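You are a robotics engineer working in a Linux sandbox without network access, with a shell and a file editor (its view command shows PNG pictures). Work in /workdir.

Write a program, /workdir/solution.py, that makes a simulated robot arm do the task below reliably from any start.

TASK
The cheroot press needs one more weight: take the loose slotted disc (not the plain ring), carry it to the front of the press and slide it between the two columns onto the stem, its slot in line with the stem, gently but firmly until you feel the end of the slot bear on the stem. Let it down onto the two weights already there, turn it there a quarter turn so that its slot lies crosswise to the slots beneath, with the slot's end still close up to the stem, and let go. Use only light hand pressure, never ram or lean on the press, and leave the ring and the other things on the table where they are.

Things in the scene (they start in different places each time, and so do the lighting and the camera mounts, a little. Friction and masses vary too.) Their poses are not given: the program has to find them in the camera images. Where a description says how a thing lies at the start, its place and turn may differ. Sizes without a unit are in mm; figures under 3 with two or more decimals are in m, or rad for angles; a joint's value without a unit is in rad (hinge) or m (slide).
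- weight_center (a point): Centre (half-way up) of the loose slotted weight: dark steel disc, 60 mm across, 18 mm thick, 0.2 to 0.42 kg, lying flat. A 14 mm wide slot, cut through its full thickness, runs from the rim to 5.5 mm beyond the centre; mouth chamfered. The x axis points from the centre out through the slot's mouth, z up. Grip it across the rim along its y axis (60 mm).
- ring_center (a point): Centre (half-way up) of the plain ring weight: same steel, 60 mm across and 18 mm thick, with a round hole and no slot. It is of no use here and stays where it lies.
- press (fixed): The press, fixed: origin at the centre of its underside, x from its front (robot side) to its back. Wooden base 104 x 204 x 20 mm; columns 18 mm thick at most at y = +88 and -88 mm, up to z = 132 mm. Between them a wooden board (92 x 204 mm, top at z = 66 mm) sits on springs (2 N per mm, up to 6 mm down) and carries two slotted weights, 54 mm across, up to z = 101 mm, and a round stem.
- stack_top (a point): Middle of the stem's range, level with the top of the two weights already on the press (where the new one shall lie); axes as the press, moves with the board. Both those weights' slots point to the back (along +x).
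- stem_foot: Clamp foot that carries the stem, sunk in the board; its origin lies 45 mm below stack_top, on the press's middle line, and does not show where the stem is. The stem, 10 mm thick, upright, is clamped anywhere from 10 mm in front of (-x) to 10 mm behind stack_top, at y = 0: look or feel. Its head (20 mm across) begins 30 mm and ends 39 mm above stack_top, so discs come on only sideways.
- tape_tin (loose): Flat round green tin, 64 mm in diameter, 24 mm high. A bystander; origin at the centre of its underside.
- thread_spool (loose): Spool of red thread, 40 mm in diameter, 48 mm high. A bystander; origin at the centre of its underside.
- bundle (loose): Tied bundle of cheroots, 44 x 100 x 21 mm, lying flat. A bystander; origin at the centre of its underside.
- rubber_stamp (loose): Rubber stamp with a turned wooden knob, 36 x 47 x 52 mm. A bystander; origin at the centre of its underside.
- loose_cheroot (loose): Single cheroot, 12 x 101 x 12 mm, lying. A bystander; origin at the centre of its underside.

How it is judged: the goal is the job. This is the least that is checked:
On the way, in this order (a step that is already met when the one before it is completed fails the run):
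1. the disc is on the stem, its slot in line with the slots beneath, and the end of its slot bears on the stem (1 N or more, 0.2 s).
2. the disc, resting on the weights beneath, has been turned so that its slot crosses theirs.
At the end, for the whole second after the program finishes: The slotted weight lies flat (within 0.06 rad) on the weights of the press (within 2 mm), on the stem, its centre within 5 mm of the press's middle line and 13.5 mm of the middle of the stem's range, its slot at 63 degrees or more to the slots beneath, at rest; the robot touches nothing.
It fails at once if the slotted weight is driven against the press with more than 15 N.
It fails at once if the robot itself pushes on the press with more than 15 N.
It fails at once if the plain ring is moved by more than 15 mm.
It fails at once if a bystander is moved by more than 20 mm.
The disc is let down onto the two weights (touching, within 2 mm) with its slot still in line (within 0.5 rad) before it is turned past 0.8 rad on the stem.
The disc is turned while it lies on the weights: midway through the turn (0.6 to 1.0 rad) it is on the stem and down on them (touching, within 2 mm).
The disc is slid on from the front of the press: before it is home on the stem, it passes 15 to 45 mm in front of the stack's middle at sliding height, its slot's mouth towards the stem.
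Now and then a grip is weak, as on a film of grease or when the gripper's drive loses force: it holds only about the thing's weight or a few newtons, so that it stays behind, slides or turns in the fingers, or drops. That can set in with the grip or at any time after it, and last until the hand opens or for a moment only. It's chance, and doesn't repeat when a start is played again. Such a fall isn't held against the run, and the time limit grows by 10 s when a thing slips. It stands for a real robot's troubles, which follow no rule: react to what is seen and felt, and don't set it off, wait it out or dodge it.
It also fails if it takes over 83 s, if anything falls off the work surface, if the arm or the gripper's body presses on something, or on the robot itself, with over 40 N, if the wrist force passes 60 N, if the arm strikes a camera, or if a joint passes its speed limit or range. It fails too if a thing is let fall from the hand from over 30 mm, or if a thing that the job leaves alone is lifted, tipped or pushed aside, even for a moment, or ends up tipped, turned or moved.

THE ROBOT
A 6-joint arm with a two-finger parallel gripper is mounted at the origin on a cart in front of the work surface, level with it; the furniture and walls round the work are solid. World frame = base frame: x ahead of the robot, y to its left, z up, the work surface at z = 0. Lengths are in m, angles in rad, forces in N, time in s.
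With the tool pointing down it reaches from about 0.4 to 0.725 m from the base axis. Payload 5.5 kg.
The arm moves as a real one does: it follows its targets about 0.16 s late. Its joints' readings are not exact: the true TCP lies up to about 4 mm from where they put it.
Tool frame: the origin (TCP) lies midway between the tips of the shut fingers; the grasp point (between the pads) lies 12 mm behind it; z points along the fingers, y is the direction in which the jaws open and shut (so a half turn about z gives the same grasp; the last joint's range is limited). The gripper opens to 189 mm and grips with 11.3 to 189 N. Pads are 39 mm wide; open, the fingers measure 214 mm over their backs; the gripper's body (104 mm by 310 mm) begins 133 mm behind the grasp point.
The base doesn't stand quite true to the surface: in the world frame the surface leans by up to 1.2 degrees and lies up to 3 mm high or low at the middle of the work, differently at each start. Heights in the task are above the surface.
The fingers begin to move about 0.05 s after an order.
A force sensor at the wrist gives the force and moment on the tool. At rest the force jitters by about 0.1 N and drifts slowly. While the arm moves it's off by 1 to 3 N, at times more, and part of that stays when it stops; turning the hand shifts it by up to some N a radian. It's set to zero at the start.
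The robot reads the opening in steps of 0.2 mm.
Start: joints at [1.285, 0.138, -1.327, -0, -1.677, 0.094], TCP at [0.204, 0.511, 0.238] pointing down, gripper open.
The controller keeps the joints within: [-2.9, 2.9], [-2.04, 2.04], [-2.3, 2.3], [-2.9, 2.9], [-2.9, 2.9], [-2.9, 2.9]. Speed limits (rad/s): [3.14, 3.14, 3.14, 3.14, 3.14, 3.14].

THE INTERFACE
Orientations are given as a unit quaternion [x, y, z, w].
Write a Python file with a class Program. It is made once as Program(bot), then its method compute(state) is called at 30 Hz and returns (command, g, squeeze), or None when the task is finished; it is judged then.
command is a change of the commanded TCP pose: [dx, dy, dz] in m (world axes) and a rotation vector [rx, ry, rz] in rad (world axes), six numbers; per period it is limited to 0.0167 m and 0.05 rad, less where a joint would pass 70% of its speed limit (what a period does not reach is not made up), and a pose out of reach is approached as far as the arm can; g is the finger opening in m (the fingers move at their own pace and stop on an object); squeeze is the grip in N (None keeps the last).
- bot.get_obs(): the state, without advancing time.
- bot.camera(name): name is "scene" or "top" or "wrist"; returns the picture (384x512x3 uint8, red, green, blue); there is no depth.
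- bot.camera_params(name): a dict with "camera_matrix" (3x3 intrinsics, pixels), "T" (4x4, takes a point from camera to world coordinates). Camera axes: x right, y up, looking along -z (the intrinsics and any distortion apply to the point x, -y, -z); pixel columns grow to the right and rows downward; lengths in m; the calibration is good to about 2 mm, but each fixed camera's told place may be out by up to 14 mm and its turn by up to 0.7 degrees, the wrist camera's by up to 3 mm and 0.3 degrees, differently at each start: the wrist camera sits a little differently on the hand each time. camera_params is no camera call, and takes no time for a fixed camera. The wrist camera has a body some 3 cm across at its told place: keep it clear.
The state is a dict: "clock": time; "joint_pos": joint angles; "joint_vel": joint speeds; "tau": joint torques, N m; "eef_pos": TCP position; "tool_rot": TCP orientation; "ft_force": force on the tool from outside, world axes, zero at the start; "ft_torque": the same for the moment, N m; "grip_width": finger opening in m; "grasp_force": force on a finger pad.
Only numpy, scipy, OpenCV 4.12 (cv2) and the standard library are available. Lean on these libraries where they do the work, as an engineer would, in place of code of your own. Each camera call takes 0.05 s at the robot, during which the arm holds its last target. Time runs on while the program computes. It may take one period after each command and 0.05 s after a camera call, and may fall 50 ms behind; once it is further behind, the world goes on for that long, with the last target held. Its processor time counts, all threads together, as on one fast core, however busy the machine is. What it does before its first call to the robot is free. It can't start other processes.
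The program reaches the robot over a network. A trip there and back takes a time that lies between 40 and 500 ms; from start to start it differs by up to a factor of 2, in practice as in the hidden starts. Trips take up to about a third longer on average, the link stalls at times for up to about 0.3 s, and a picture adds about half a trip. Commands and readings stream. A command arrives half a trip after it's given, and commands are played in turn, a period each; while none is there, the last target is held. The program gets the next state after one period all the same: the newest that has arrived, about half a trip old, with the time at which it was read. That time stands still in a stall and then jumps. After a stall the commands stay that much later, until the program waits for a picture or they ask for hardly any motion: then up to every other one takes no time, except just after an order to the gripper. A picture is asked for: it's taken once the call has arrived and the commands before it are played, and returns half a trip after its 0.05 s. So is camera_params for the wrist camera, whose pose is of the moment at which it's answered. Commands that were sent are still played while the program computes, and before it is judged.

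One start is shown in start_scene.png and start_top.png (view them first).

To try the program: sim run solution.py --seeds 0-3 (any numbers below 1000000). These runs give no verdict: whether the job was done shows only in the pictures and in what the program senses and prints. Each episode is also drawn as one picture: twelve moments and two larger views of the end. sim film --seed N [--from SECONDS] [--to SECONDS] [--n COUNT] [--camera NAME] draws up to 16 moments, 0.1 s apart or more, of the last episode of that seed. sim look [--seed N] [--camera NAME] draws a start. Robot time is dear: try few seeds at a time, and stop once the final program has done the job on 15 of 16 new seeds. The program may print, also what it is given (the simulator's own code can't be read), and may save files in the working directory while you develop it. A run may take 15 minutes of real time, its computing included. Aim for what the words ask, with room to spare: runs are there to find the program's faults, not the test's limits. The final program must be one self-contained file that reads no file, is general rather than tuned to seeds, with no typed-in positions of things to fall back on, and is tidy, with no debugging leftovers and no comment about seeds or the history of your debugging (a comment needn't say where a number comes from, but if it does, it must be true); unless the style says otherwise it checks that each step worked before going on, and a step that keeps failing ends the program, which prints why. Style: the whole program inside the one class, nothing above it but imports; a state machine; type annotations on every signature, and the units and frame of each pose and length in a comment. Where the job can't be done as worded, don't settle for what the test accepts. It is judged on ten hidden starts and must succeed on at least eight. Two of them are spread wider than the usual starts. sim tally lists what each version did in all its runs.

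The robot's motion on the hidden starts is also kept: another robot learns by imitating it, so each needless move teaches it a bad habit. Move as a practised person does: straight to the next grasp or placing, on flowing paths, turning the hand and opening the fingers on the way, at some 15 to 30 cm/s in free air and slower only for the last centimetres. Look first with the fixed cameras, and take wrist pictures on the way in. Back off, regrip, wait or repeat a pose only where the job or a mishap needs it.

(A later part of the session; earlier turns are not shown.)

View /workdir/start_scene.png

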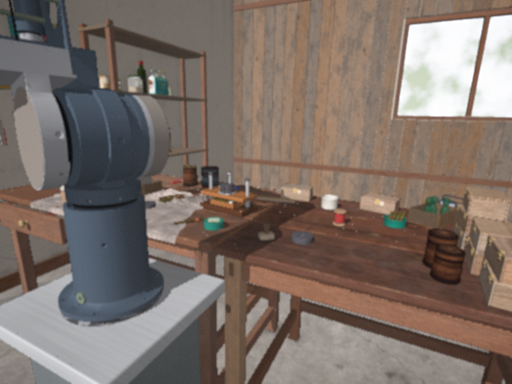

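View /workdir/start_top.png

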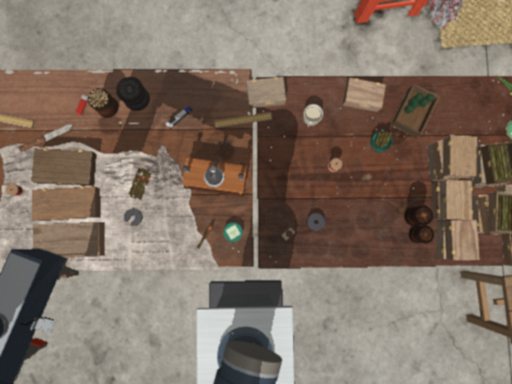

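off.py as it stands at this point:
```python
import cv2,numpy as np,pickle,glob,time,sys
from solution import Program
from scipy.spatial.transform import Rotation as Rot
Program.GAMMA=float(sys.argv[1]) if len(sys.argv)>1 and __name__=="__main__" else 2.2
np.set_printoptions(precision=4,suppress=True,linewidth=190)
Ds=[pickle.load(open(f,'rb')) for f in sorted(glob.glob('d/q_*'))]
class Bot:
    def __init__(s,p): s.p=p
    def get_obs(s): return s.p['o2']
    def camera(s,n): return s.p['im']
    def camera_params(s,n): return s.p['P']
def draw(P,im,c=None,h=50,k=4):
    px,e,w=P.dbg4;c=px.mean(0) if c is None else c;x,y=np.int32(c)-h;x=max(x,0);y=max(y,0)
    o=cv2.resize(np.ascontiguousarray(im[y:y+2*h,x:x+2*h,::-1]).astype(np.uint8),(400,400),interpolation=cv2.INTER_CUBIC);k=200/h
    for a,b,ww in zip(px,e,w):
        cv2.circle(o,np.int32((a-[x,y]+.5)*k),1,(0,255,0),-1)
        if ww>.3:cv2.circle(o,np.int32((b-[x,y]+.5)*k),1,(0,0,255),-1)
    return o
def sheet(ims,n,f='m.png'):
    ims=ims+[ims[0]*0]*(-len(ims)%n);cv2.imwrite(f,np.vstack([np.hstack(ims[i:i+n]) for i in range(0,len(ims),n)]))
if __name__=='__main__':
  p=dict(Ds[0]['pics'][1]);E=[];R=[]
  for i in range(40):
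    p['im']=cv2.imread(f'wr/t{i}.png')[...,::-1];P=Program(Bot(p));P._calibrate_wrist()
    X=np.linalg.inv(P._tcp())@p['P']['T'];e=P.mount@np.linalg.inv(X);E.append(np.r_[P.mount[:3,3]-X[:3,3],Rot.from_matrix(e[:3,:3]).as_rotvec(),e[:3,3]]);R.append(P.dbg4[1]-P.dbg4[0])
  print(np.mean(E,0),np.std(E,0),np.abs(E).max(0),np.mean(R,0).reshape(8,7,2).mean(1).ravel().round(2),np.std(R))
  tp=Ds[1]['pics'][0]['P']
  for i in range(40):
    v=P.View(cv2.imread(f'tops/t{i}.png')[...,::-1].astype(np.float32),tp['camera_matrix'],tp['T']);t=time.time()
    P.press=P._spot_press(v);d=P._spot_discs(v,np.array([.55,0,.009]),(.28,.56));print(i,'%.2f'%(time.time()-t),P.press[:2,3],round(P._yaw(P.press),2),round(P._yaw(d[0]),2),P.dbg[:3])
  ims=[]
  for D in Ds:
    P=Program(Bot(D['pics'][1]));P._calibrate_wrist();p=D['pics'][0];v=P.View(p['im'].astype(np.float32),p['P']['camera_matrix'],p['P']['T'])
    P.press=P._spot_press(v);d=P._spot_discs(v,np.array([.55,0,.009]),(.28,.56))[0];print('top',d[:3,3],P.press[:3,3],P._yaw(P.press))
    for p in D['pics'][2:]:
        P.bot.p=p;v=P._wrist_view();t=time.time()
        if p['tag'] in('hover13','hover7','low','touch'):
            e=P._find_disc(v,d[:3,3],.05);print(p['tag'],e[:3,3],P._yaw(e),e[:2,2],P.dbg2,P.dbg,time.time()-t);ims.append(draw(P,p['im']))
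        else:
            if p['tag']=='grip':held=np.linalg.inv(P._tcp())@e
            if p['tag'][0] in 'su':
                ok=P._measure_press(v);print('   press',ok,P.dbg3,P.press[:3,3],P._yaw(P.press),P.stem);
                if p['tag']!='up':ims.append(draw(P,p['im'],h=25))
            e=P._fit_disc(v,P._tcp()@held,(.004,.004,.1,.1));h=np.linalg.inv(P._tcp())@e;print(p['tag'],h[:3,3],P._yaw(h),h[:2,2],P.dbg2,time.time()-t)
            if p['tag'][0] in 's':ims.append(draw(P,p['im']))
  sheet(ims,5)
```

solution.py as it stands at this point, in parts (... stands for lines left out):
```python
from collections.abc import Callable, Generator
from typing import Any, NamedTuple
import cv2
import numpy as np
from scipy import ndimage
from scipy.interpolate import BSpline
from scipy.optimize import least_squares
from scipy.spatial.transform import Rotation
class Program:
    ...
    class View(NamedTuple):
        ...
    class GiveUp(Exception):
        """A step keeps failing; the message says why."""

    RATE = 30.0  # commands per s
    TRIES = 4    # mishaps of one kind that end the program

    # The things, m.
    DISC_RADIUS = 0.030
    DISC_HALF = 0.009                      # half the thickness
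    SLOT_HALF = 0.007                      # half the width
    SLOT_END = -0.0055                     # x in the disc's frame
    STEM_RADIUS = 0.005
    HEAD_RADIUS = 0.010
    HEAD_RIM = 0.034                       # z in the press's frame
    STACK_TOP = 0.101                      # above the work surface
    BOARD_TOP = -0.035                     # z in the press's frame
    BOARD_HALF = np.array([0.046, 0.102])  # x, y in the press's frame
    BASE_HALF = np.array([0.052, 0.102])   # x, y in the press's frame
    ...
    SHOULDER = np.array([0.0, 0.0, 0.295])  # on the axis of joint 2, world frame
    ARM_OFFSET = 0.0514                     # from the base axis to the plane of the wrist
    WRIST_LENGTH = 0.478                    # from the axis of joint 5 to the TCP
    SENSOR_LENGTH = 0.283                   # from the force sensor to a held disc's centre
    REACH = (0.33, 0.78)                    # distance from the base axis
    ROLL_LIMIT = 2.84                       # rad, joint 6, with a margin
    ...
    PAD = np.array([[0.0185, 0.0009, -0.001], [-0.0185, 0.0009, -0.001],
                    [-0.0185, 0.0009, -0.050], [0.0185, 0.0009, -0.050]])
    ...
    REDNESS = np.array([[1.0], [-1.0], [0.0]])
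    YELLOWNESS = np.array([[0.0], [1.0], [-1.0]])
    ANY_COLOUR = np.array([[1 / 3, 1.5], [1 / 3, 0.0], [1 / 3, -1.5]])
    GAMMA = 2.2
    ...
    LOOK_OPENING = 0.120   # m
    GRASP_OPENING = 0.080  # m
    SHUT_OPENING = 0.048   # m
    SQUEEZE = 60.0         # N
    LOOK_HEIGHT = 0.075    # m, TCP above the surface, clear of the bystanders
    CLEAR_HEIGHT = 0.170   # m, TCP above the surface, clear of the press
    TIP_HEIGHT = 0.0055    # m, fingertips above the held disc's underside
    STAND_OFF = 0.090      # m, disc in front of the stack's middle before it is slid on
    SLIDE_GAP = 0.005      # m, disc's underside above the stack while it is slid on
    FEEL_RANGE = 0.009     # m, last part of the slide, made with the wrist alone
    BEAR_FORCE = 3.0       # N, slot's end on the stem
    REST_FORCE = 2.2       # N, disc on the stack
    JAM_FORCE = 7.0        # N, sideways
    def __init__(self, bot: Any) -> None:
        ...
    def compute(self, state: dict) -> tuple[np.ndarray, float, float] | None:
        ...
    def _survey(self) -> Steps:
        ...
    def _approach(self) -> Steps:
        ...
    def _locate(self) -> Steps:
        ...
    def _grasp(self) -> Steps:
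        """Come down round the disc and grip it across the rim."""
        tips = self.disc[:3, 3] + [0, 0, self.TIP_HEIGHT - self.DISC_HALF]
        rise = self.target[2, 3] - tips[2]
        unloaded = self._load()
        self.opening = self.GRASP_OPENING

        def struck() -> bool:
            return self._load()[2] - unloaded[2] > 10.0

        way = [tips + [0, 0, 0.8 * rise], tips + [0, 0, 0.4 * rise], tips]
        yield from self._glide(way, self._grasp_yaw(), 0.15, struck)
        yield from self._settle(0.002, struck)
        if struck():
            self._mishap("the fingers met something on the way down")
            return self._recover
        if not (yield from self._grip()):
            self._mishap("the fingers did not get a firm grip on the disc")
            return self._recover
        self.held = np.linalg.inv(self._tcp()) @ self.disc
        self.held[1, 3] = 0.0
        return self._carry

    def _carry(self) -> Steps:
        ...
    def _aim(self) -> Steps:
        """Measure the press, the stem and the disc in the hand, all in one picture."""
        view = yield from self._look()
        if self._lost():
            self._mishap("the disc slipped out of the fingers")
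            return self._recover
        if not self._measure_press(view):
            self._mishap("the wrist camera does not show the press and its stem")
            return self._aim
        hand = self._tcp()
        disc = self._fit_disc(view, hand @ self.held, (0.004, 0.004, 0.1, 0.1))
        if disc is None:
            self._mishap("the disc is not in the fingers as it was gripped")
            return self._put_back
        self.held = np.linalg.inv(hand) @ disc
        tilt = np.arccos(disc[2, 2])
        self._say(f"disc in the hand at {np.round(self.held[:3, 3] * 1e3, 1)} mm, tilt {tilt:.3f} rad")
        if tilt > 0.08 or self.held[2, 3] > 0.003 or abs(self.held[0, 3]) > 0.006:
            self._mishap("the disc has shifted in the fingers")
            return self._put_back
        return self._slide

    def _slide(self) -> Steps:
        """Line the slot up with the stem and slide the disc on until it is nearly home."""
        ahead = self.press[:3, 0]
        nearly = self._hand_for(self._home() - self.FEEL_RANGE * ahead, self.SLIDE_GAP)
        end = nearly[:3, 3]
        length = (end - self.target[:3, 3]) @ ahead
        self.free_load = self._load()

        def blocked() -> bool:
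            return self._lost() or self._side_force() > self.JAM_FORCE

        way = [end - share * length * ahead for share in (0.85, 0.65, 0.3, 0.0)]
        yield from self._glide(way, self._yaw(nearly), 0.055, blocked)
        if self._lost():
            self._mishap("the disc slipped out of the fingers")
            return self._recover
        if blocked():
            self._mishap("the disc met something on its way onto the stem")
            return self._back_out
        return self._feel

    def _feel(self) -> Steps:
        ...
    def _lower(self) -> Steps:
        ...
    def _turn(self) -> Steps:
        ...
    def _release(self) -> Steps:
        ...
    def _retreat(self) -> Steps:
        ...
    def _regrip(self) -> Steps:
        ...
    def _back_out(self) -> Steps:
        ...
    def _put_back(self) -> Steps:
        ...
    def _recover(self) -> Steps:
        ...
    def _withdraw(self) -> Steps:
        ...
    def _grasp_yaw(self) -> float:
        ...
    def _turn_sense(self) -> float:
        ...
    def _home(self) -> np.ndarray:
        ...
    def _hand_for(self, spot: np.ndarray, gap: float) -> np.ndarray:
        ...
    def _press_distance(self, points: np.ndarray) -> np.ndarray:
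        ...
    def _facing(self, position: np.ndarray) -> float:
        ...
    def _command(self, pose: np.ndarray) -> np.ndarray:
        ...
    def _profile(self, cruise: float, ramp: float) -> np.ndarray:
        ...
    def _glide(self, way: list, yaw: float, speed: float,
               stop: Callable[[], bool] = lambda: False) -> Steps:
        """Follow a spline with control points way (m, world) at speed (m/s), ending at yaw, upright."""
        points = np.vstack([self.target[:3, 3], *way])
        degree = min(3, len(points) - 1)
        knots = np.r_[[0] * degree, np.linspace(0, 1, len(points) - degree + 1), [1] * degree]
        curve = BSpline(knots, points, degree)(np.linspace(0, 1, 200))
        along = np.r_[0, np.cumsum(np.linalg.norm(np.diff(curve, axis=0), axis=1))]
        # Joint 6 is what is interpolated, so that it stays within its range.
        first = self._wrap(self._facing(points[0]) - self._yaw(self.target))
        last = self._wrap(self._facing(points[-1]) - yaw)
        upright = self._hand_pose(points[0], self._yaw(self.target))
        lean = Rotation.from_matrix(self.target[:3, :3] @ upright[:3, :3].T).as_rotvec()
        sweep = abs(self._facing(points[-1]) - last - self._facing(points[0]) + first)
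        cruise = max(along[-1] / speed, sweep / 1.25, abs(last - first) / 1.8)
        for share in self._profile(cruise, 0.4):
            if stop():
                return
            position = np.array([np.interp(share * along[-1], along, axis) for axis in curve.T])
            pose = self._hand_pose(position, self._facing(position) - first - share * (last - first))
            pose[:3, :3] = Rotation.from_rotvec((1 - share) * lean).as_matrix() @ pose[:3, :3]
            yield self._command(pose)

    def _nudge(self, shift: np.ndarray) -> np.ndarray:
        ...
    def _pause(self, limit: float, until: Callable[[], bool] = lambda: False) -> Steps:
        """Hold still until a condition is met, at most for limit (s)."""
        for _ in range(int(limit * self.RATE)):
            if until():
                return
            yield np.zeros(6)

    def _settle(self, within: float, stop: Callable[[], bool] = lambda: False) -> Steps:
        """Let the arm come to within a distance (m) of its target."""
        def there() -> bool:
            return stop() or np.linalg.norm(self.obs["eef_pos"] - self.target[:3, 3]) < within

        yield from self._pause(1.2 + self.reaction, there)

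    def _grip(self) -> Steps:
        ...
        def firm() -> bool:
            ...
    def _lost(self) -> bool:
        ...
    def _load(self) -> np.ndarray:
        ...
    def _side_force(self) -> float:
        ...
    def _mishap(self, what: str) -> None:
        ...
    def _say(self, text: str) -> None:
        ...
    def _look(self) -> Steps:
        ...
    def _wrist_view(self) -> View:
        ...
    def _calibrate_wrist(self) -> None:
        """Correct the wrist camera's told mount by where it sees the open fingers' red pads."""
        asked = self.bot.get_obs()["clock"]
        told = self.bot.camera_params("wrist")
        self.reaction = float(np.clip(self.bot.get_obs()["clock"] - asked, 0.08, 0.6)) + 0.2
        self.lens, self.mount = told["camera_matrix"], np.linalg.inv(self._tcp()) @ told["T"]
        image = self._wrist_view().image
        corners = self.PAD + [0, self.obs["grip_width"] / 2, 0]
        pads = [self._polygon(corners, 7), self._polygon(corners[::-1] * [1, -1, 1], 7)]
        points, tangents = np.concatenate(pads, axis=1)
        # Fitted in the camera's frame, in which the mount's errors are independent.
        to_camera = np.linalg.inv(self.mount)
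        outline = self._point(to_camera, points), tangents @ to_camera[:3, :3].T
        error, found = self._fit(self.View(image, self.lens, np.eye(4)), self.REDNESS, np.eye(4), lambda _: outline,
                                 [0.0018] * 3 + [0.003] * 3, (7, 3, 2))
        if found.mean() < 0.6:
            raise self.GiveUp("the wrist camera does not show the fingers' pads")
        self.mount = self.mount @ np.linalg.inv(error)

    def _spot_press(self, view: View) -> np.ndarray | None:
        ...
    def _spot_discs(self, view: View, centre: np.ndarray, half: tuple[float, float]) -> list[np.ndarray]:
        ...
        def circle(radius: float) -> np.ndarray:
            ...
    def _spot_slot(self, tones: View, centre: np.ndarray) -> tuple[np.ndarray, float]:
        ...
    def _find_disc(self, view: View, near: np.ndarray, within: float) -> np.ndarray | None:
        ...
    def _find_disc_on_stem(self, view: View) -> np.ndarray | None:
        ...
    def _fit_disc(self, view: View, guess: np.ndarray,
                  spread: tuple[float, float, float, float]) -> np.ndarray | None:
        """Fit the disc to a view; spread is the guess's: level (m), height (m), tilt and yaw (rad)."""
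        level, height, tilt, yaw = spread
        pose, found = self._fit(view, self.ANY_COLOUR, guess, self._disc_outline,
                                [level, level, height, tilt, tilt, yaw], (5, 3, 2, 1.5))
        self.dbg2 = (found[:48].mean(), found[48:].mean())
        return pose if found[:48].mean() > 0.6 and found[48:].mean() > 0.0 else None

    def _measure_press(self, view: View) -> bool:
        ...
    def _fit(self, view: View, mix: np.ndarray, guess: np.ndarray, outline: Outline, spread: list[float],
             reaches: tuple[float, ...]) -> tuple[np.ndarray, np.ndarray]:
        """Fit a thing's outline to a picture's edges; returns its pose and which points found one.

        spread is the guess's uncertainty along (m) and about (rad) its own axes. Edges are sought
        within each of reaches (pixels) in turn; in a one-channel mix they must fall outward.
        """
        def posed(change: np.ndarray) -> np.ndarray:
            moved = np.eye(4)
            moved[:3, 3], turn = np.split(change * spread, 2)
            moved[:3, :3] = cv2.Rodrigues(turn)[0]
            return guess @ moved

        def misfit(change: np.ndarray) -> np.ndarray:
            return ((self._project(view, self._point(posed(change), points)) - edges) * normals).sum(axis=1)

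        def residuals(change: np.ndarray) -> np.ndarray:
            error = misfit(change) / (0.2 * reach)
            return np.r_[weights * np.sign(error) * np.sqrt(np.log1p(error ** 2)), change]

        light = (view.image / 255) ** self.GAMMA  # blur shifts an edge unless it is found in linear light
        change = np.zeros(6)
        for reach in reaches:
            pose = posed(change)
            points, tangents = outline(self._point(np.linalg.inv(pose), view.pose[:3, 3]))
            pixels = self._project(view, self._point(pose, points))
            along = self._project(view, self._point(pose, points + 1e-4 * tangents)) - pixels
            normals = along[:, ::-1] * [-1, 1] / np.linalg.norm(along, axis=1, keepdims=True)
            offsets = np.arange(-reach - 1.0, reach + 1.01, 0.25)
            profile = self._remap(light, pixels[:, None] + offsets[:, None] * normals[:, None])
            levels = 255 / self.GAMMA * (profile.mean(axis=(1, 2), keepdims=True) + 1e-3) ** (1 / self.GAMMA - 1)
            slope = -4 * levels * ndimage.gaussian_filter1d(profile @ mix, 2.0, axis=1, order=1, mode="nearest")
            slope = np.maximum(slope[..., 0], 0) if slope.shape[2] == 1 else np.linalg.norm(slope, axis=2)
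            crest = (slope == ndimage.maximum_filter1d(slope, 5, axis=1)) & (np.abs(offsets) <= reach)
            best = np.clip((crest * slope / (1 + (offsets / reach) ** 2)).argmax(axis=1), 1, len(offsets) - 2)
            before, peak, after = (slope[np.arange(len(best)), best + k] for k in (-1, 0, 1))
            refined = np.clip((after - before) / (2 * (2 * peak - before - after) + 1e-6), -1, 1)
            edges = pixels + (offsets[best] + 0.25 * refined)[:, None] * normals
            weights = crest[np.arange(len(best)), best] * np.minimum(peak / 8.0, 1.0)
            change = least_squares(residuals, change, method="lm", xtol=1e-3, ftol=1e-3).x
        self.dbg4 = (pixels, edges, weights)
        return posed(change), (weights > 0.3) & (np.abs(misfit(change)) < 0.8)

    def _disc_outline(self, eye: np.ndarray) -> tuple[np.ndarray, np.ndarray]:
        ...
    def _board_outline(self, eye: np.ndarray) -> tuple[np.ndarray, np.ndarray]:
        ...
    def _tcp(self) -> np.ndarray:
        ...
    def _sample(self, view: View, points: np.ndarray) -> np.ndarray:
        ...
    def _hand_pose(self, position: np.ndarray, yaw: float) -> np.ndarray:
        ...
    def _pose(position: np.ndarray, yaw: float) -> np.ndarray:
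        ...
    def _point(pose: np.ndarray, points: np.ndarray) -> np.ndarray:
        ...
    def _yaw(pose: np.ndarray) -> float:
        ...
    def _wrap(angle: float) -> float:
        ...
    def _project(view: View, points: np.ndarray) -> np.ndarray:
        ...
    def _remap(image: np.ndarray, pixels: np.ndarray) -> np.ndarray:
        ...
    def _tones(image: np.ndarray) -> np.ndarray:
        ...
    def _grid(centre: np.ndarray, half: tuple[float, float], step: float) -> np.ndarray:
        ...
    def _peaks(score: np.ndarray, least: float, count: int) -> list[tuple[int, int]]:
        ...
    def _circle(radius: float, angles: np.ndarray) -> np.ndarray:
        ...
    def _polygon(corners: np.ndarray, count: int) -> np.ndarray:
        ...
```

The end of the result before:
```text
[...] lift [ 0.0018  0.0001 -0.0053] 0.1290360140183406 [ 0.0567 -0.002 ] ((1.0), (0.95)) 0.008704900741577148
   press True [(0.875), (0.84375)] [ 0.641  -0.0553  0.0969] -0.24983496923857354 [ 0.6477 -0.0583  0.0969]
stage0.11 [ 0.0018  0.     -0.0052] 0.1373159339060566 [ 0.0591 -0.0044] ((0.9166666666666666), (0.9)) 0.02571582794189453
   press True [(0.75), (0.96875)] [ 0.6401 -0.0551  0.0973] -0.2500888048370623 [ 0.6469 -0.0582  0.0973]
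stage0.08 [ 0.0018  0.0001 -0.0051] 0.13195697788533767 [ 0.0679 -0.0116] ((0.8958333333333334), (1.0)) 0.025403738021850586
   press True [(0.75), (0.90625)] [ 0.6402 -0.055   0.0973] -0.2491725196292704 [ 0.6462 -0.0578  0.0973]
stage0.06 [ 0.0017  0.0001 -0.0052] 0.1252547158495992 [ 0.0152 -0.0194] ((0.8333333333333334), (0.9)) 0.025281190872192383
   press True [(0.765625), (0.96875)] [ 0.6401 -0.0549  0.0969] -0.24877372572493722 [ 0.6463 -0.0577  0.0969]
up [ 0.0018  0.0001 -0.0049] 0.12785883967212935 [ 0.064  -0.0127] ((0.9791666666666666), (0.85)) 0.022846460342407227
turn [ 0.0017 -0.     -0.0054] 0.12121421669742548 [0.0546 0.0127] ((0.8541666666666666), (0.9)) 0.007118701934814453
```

```bash
cd /workdir; cat > off2.py <<'E'
from off import *
from scipy import ndimage
ims=[]
for D,zt in zip(Ds,(.0047,-.0002)):
    P=Program(Bot(D['pics'][1]));P._calibrate_wrist();P.press[:2,3]=9
    for p in D['pics'][2:8]:
        P.bot.p=p;v=P._wrist_view()
        if p['tag'] in('hover13','hover7','low','touch'): e=P._find_disc(v,np.r_[p['cmd'][0][:2],.009],.04)
        else: e=P._fit_disc(v,P._tcp()@held,(.004,.004,.01,.1))
        if p['tag']=='touch':held=np.linalg.inv(P._tcp())@e
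        px,ed,w=P.dbg4;print(p['tag'],e[2,3]-zt-.009,'slot px',np.linalg.norm(ed[48:56]-ed[60:68][::-1],axis=1).mean().round(2),np.linalg.norm(px[48:56]-px[60:68][::-1],axis=1).mean().round(2),'end',(ed-px)[56:60,1].mean().round(2))
        if p['tag'] in('hover7','touch','lift'): ims.append(cv2.resize(draw(P,p['im'],h=40),None,fx=1.5,fy=1.5))
        if p['tag']=='touch':
            y=int(px[:48,1].mean());x=int(px[:48,0].min());print(p['im'][y,x-5:x+7].T);y=int(px[50,1]);x=int(px[50,0]);print(p['im'][y,x-20:x+6].T)
sheet(ims,3)
E
python3 off2.py
```

View /workdir/m.png

```text
hover13 -0.010300818556648269 slot px 11.54 10.05 end 1.33
hover7 -0.01027319732903403 slot px 13.37 11.76 end 1.26
low -0.007791025543758367 slot px 15.44 14.29 end 0.92
touch -0.0069069500382656105 slot px 16.09 14.83 end 2.0
[[169 166 163 164 161 135  82  52  55  66  73  81]
 [157 155 154 154 151 125  78  54  57  68  75  81]
 [147 146 144 144 142 116  73  53  61  72  77  87]]
[[ 79  79  80  77  94 140 172 179 181 179 178 171 166 164 168 174 180 180 181 180 177 155 110  83  75  77]
 [ 81  83  83  81  90 132 160 168 168 168 167 160 155 153 156 163 170 170 169 170 166 146 106  84  78  77]
 [ 88  88  88  84  90 123 150 157 157 157 155 151 145 145 147 152 159 158 158 159 154 136 104  88  84  84]]
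grip -0.0004827509146981216 slot px 15.54 14.95 end 0.82
lift 0.10946015079414867 slot px 15.4 14.93 end 0.95
hover13 -0.0041641053387240935 slot px 10.29 10.38 end -0.12
hover7 -0.004675730494531414 slot px 12.76 12.32 end 0.07
low -0.00356774101400881 slot px 15.78 15.52 end -0.08
touch -0.0032973151087837245 slot px 16.71 16.56 end 0.23
[[117 115 117 119 119 115 101  89  86  85  89  88]
 [ 84  80  84  86  83  84  85  86  89  90  90  89]
 [ 66  64  64  66  64  70  79  88  91  90  92  93]]
[[ 86  83  85  85  92 109 121 123 120 118 116 115 114 112 114 119 122 123 125 123 108  92  84  86  87  90]
 [ 87  86  88  88  88  85  87  86  84  82  82  81  79  78  79  83  84  84  91  91  88  85  83  89  88  91]
 [ 92  88  90  90  85  78  70  66  63  62  64  64  59  60  59  64  67  65  68  73  77  85  87  93  92  95]]
grip -0.003496327548142315 slot px 16.71 16.39 end 0.27
lift 0.11633182536508328 slot px 16.33 16.36 end 0.62
```

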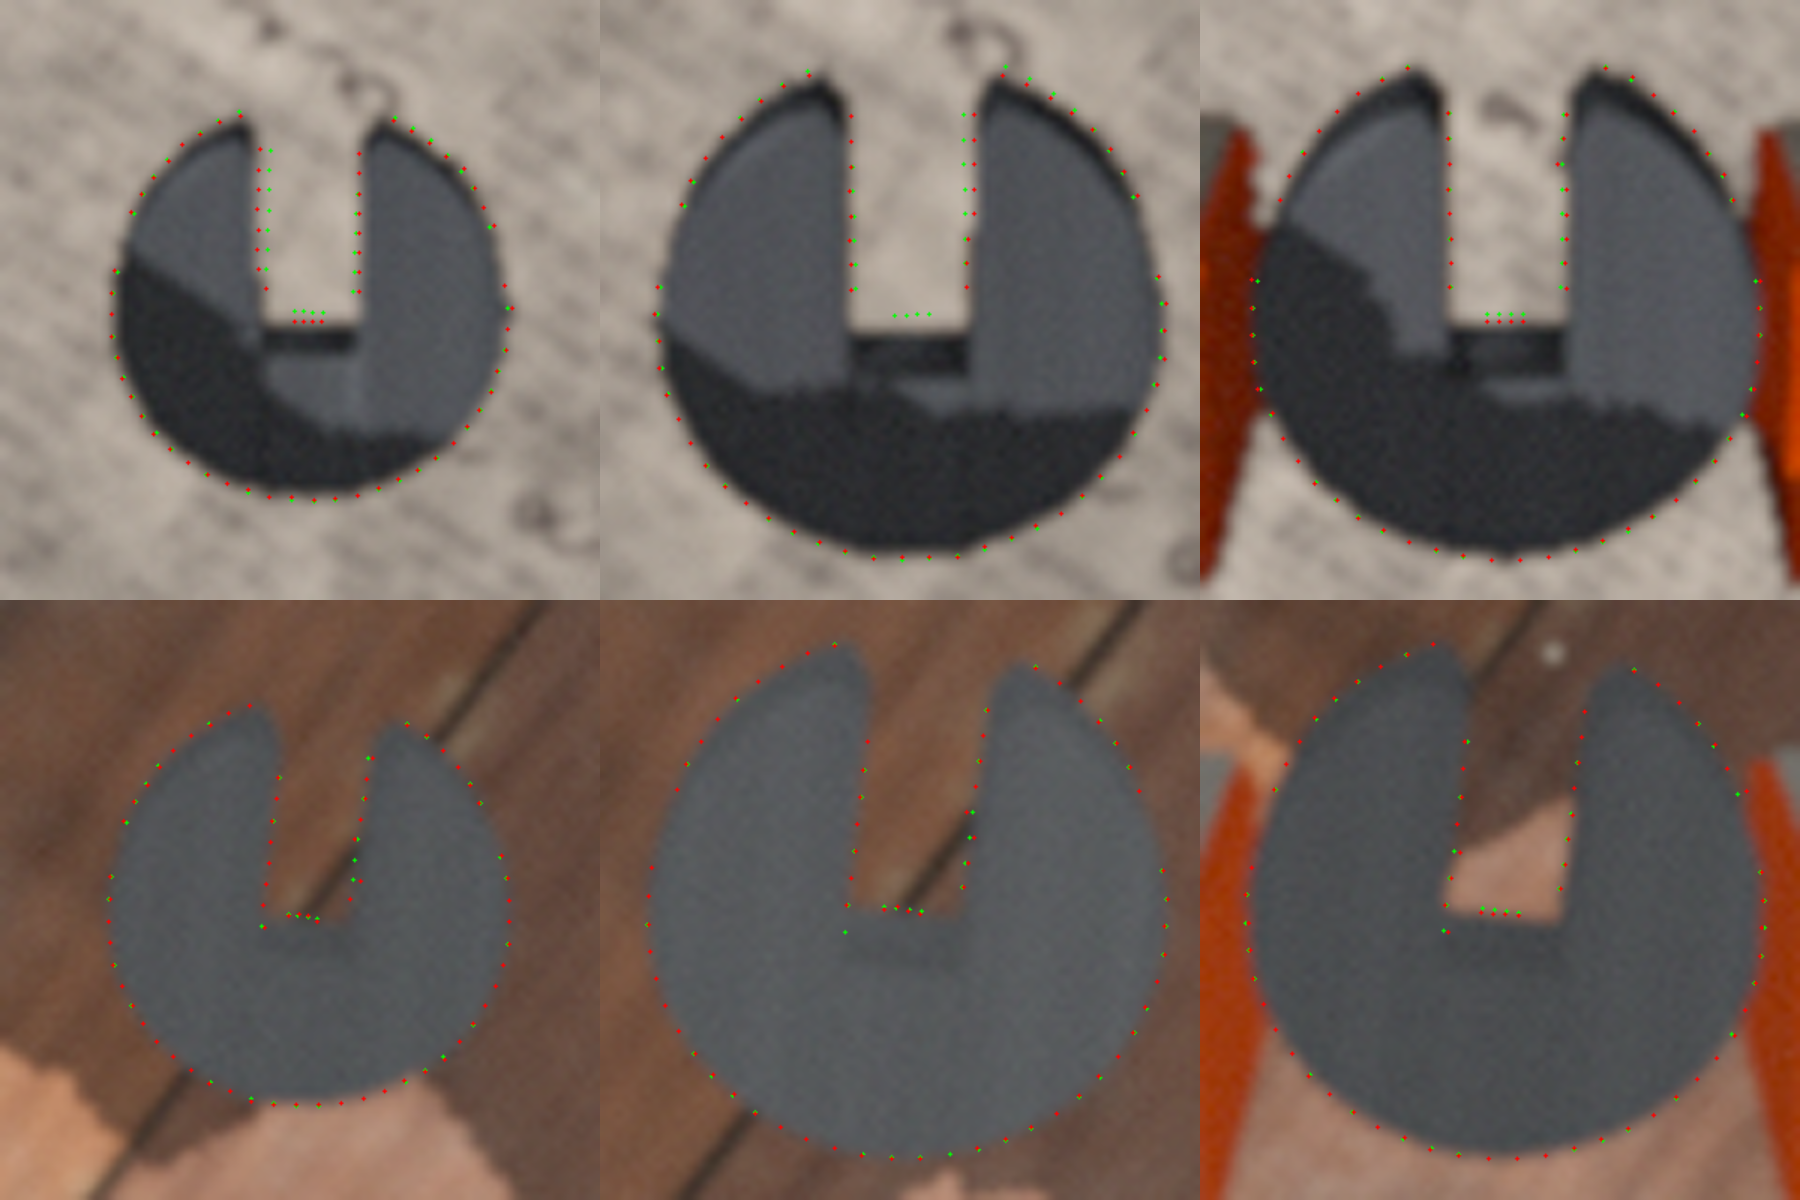

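```bash
cd /workdir; cat > g.py <<'E'
import cv2,numpy as np
from scipy.optimize import least_squares
from scipy.special import ndtr
out=[]
for i in range(0,24,2):
    im=cv2.imread(f'wr/t{i}.png')[...,1].astype(float)
    c=im[302:318,150:195].T
    r=[]
    for g in(1,1.5,2.2,3):
        def res(x):
            m=(x[0]**g+(x[1]**g-x[0]**g)*ndtr((np.arange(16)[None]-x[3:,None])/x[2]))**(1/g);return (m-c)[:,2:14].ravel()
        f=least_squares(res,np.r_[c[:,0].mean(),c[:,-1].mean(),.8,np.full(45,7.)]);r.append((round(np.std(f.fun),2),round(f.x[2],2)))
    print(np.array(r).ravel())
E
python3 g.py
python3 - <<'E'
s=open('/workdir/solution.py').read()
s=s.replace("moved[:3, 3], turn = np.split(change * spread, 2)","moved[:3, 3], turn = np.split(change[:6] * spread, 2)")
s=s.replace('''            return ((self._project(view, self._point(posed(change), points)) - edges) * normals).sum(axis=1)
''','''            miss = self._project(view, self._point(posed(change), points)) - edges
            return (miss * normals).sum(axis=1) - 0.4 * change[6]
''')
s=s.replace("change = np.zeros(6)\n        for reach","change = np.zeros(7)  # the pose's change, and how far bevels and glare shrink the outline\n        for reach")
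s=s.replace("self.dbg4 = (pixels, edges, weights)","self.dbg4 = (pixels, edges, weights); self.dbg5 = getattr(self,'dbg5',[])[-2:]+[round(float(.4*change[6]),2)]")
open('/workdir/solution.py','w').write(s)
E
sed -i 's/time.time()-t)/P.dbg5)/g' off.py;  python3 off.py 2.2| grep -v '^[0-9]' | sed 's/np.float64//g' | cut -c1-330
```

```text
[2.95 0.77 2.92 0.76 2.9  0.74 2.87 0.72]
[2.43 0.84 2.4  0.83 2.36 0.82 2.34 0.79]
[ 2.5600000e+00 -5.9982726e+05  2.5600000e+00 -4.2185979e+05
  2.5600000e+00 -5.3885422e+05  2.5600000e+00 -2.9058996e+05]
[3.75 0.84 3.72 0.82 3.68 0.8  3.66 0.76]
[2.98 0.83 2.93 0.81 2.86 0.79 2.81 0.76]
[2.44 0.64 2.42 0.65 2.39 0.66 2.35 0.67]
[3.13 0.01 2.49 0.1  2.63 0.08 3.7  0.  ]
[2.98 0.82 2.94 0.81 2.9  0.78 2.87 0.75]
[3.78 0.85 3.75 0.83 3.73 0.81 3.72 0.78]
[3.24 0.84 3.17 0.82 3.09 0.79 3.02 0.75]
[2.11 0.71 2.1  0.72 2.09 0.74 2.08 0.76]
[2.9  0.07 2.41 0.08 2.56 0.07 5.63 0.  ]
[-0.0002 -0.0005  0.0003  0.0001  0.0005 -0.0017 -0.0001 -0.0004  0.0004] [0.0012 0.0011 0.0012 0.0014 0.0008 0.002  0.0014 0.0012 0.0013] [0.0029 0.0026 0.0025 0.0032 0.002  0.0053 0.0034 0.003  0.0026] [-0.54 -0.06 -0.48  0.38  0.15  0.02  0.06 -0.07 -0.02  0.   -0.07 -0.06 -0.    0.    0.01  0.01] 0.4060316484194524
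Traceback (most recent call last):
  File "/workdir/off.py", line 30, in <module>
    P.press=P._spot_press(v);d=P._spot_discs(v,np.array([.55,0,.009]),(.28,.56));print(i,'%.2f'%(P.dbg5),P.press[:2,3],round(P._yaw(P.press),2),round(P._yaw(d[0]),2),P.dbg[:3])
                                                                                         ~~~~~~^^~~~~~~~
TypeError: must be real number, not list
```

```bash
cd /workdir; python3 - <<'E'
s=open('/workdir/solution.py').read()
s=s.replace("reaches: tuple[float, ...]) ->","reaches: tuple[float, ...], gamma: float = GAMMA) ->")
s=s.replace("self.GAMMA","gamma").replace("(7, 3, 2))","(7, 3, 2), gamma=1.0)")
open('/workdir/solution.py','w').write(s)
E
sed -i "s/'%.2f'%(P.dbg5),//" off.py;  python3 off.py 2.2| grep -v '^[0-9]' | sed 's/np.float64//g' | cut -c1-330
```

```text
[-0.0002 -0.0009  0.0009 -0.0013  0.0003 -0.0023 -0.0002 -0.0003  0.0009] [0.0012 0.001  0.0012 0.0015 0.0009 0.0019 0.0014 0.0012 0.0012] [0.0031 0.0029 0.003  0.0042 0.002  0.0056 0.0034 0.0029 0.0031] [-0.1  -0.01 -0.05  0.04  0.08  0.01 -0.01  0.02  0.23 -0.03 -0.24 -0.2  -0.25  0.03  0.16  0.19] 0.2129997549063658
top [0.508 0.39  0.009] [ 0.573 -0.003  0.101] -0.1999999999999994
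hover13 [0.4953 0.3789 0.012 ] 0.62062374715166 [0.0071 0.0008] ((1.0), (1.0)) [(4.31, array([0.496, 0.381]))] [0.1, 0.64]
hover7 [0.4945 0.3785 0.0107] 0.6187324380641579 [ 0.0021 -0.0014] ((1.0), (0.95)) [(3.74, array([0.499, 0.381]))] [0.1, 0.64, 0.72]
low [0.4939 0.3785 0.0087] 0.6111941659194703 [0.0002 0.0038] ((1.0), (1.0)) [(4.67, array([0.499, 0.381]))] [0.64, 0.72, 0.5]
touch [0.4942 0.3787 0.0094] 0.605218880515683 [-0.0068 -0.0084] ((0.9791666666666666), (0.8)) [(4.02, array([0.499, 0.384]))] [0.72, 0.5, 0.61]
grip [-0.0047  0.     -0.0043] 0.00088003837240221 [-0.0128 -0.015 ] ((1.0), (1.0)) [0.5, 0.61, 0.25]
lift [-0.0042 -0.     -0.0043] -0.0031053852591432234 [ 0.0703 -0.0205] ((0.9791666666666666), (0.95)) [0.61, 0.25, 0.28]
   press True [(0.90625), (0.90625)] [ 0.5654 -0.0091  0.0965] -0.21079348062382158 [ 0.5676 -0.011   0.0965]
stage0.11 [-0.0045  0.     -0.0049] 0.005491840194338737 [-0.0262  0.0048] ((0.9166666666666666), (1.0)) [0.78, 0.2, 0.25]
   press True [(0.84375), (1.0)] [ 0.5657 -0.0091  0.0964] -0.2098787758124147 [ 0.567  -0.0106  0.0964]
stage0.08 [-0.0044  0.     -0.005 ] 0.00247423597944111 [0.016  0.0031] ((1.0), (1.0)) [0.66, 0.1, 0.28]
   press True [(0.84375), (0.90625)] [ 0.5654 -0.0092  0.0959] -0.20800770205273542 [ 0.5664 -0.0105  0.0959]
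stage0.06 [-0.0042 -0.     -0.0052] 0.007737726740408813 [ 0.0356 -0.    ] ((0.9583333333333334), (1.0)) [0.53, 0.02, 0.31]
   press True [(0.8125), (0.875)] [ 0.5653 -0.0093  0.0967] -0.2085420476228999 [ 0.5666 -0.0107  0.0967]
up [-0.0043 -0.     -0.0049] 0.005135508617129383 [0.0255 0.0017] ((0.9583333333333334), (1.0)) [0.61, 0.15, 0.31]
turn [-0.0045 -0.     -0.0047] 0.01304424962586478 [0.013  0.0034] ((0.9791666666666666), (1.0)) [0.15, 0.31, 0.22]
top [ 0.523 -0.252  0.009] [ 0.645 -0.054  0.101] -0.25999999999999945
hover13 [ 0.5141 -0.2518  0.0049] -1.0760105741666417 [0.0022 0.0005] ((1.0), (0.95)) [(4.8, array([ 0.514, -0.252]))] [0.06, 0.05]
hover7 [ 0.5139 -0.2519  0.005 ] -1.0787753409501415 [-0.0006  0.0017] ((1.0), (0.9)) [(4.8, array([ 0.514, -0.252]))] [0.06, 0.05, 0.1]
low [ 0.5144 -0.2522  0.0058] -1.0799658153133158 [-0.001  -0.0037] ((0.9791666666666666), (0.9)) [(4.8, array([ 0.514, -0.252]))] [0.05, 0.1, 0.09]
touch [ 0.5145 -0.2524  0.0063] -1.0802767184708337 [-0.0022 -0.0064] ((0.9791666666666666), (0.9)) [(4.8, array([ 0.514, -0.252]))] [0.1, 0.09, 0.15]
grip [ 0.002   0.0001 -0.0063] 0.12382071128385012 [0.0316 0.0066] ((0.9166666666666666), (0.85)) [0.09, 0.15, 0.12]
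lift [ 0.0022  0.0001 -0.0065] 0.12474573666100273 [0.0297 0.0157] ((1.0), (0.95)) [0.15, 0.12, 0.25]
   press True [(0.875), (0.84375)] [ 0.6406 -0.0548  0.0992] -0.24941784100124803 [ 0.6473 -0.058   0.0992]
stage0.11 [ 0.0019  0.     -0.0055] 0.1369942682307675 [0.0532 0.0003] ((0.8958333333333334), (0.9)) [0.75, 0.1, 0.09]
   press True [(0.8125), (0.96875)] [ 0.6403 -0.0552  0.099 ] -0.24811509644336144 [ 0.6469 -0.0581  0.099 ]
stage0.08 [ 0.002   0.0001 -0.0059] 0.13631148554235764 [ 0.0548 -0.0069] ((0.8958333333333334), (1.0)) [0.57, 0.06, 0.16]
   press True [(0.75), (0.90625)] [ 0.6405 -0.055   0.0985] -0.24814794613331437 [ 0.6463 -0.0577  0.0985]
stage0.06 [ 0.0019  0.0001 -0.0061] 0.12365072526886353 [ 0.003  -0.0044] ((0.8333333333333334), (0.9)) [0.41, 0.04, 0.15]
   press True [(0.796875), (0.96875)] [ 0.6403 -0.055   0.0983] -0.24809045864759416 [ 0.6463 -0.0576  0.0983]
up [ 0.002   0.0001 -0.0059] 0.1284083874597164 [ 0.0456 -0.0049] ((0.9583333333333334), (0.9)) [0.34, 0.05, 0.19]
turn [ 0.0018 -0.     -0.0057] 0.11956719495155574 [0.043  0.0166] ((0.8541666666666666), (0.9)) [0.05, 0.19, 0.1]
```

```bash
cd /workdir; python3 - <<'E'
s=open('/workdir/solution.py').read()
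s=s.replace("DISC_RADIUS = 0.030\n","DISC_RADIUS = 0.0296                   # as the gripper measures it\n")
s=s.replace("found[48:].mean() > 0.0","found[48:].mean() > 0.45")
s=s.replace('''               stop: Callable[[], bool] = lambda: False) -> Steps:
        """Follow a spline with control points way (m, world) at speed (m/s), ending at yaw, upright."""''','''               stop: Callable[[], bool] = lambda: False, turn_in: float = 1.0) -> Steps:
        """Follow a spline with control points way (m, world frame) at speed (m/s) unless stopped.

        The hand comes upright and to yaw within the first share turn_in of the way.
        """''')
s=s.replace("max(along[-1] / speed, sweep / 1.25, abs(last - first) / 1.8)","max(along[-1] / speed, sweep / 1.25 / turn_in, abs(last - first) / 1.8 / turn_in)")
s=s.replace('''            pose = self._hand_pose(position, self._facing(position) - first - share * (last - first))
            pose[:3, :3] = Rotation.from_rotvec((1 - share) * lean)''','''            turned = min(share / turn_in, 1.0)
            pose = self._hand_pose(position, self._facing(position) - first - turned * (last - first))
            pose[:3, :3] = Rotation.from_rotvec((1 - turned) * lean)''')
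s=s.replace("self._yaw(nearly), 0.055, blocked)","self._yaw(nearly), 0.055, blocked, turn_in=0.4)")
s=s.replace("self._grasp_yaw(), 0.15, struck)","self._grasp_yaw(), 0.15, struck, turn_in=0.7)")
s=s.replace("tilt > 0.08","tilt > 0.12")
open('/workdir/solution.py','w').write(s)
E
cat > tail.py <<'E'

import pickle, time
_Base=Program
class Program(_Base):
    def __init__(s,bot):
        s.D={'pics':[],'log':[],'say':[]};s.name=f'/workdir/d/r_{time.time_ns()}.pkl';super().__init__(bot)
    def _wrist_view(s):
        v=super()._wrist_view();s.D['pics'].append(dict(tag=s.action.__name__,im=v.image.astype(np.uint8),K=v.matrix,T=v.pose,obs=s.obs,disc=s.disc.copy(),held=s.held.copy(),press=s.press.copy(),stem=s.stem.copy()));return v
    def _fit_disc(s,*a,**k):
        r=super()._fit_disc(*a,**k);print('   fit',np.round(getattr(s,'dbg2',0),2),getattr(s,'dbg5',[0])[-1],np.round(getattr(s,'dbg3',0),2));return r
    def compute(s,st):
        r=super().compute(st)
        s.D['log'].append((st,s.target.copy(),s.action.__name__,s.opening,s._load()-s.free_load,s.stem.copy(),s.press.copy(),s.held.copy()))
        if r is None or len(s.D['log'])%900==0:
            print(s.name,'reaction',s.reaction);pickle.dump(s.D,open(s.name,'wb'))
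        return r
E
cat solution.py tail.py > dbg.py; sim run dbg.py --seeds 0-2
```

```text
seed 0: ran (17.55 s, 0.18 s of it while the program computed)
  peaks (forces smoothed over 0.04 s; joint_speed as a share of its limit): {'wrist_N': 9.19, 'joint_speed': 0.35}
  printed:
       fit [0.98 0.95] 0.01 0
       fit [0.92 1.  ] 0.26 [0.72 0.97]
      8.5 s: disc in the hand at [ 0.6  0.1 -3.4] mm, tilt 0.031 rad
     13.1 s: slot's end bears with 5.3 N, 1.1 mm past its expected place
     13.7 s: disc rests on the stack, -0.7 mm below its expected height
       fit [0.85 0.35] -0.23 [0.72 0.97]
     16.1 s: the disc is not seen on the stem
     16.1 s: giving up: recover
    /workdir/d/r_1799218464814428075.pkl reaction 0.28
seed 1: ran (18.95 s, 0.17 s of it while the program computed)
  peaks (forces smoothed over 0.04 s; joint_speed as a share of its limit): {'wrist_N': 6.61, 'joint_speed': 0.49}
  printed:
       fit [1. 1.] 0.41 0
       fit [0.9 0.9] 0.26 [0.81 0.97]
      9.2 s: disc in the hand at [ 0.7  0.1 -4. ] mm, tilt 0.035 rad
     13.5 s: slot's end bears with 5.8 N, 0.8 mm past its expected place
     14.1 s: disc rests on the stack, -0.6 mm below its expected height
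       fit [0.77 0.55] -0.32 [0.81 0.97]
     16.6 s: slot at 89 deg to those beneath, its end 2.1 mm from the stem, stem 1.3 mm off the slot's middle
     17.5 s: done
    /workdir/d/r_1799218464772558415.pkl reaction 0.28
seed 2: ran (17.53 s, 0.17 s of it while the program computed)
  peaks (forces smoothed over 0.04 s; joint_speed as a share of its limit): {'wrist_N': 8.05, 'joint_speed': 0.35}
  printed:
       fit [1. 1.] 0.34 0
       fit [0.98 1.  ] 0.17 [0.88 1.  ]
      7.2 s: disc in the hand at [ 1.1 -0.1 -4.4] mm, tilt 0.045 rad
     11.7 s: slot's end bears with 5.0 N, 1.2 mm past its expected place
     12.8 s: disc rests on the stack, 1.4 mm below its expected height
       fit [0.92 0.8 ] 0.06 [0.88 1.  ]
     15.2 s: slot at 89 deg to those beneath, its end 2.3 mm from the stem, stem 0.9 mm off the slot's middle
     16.1 s: done
    /workdir/d/r_1799218464806858170.pkl reaction 0.28
seed 0 drawn, picture: /workdir/pics/film_6_0.png
seed 1 drawn, picture: /workdir/pics/film_6_1.png
seed 2 drawn, picture: /workdir/pics/film_6_2.png
3 run
```

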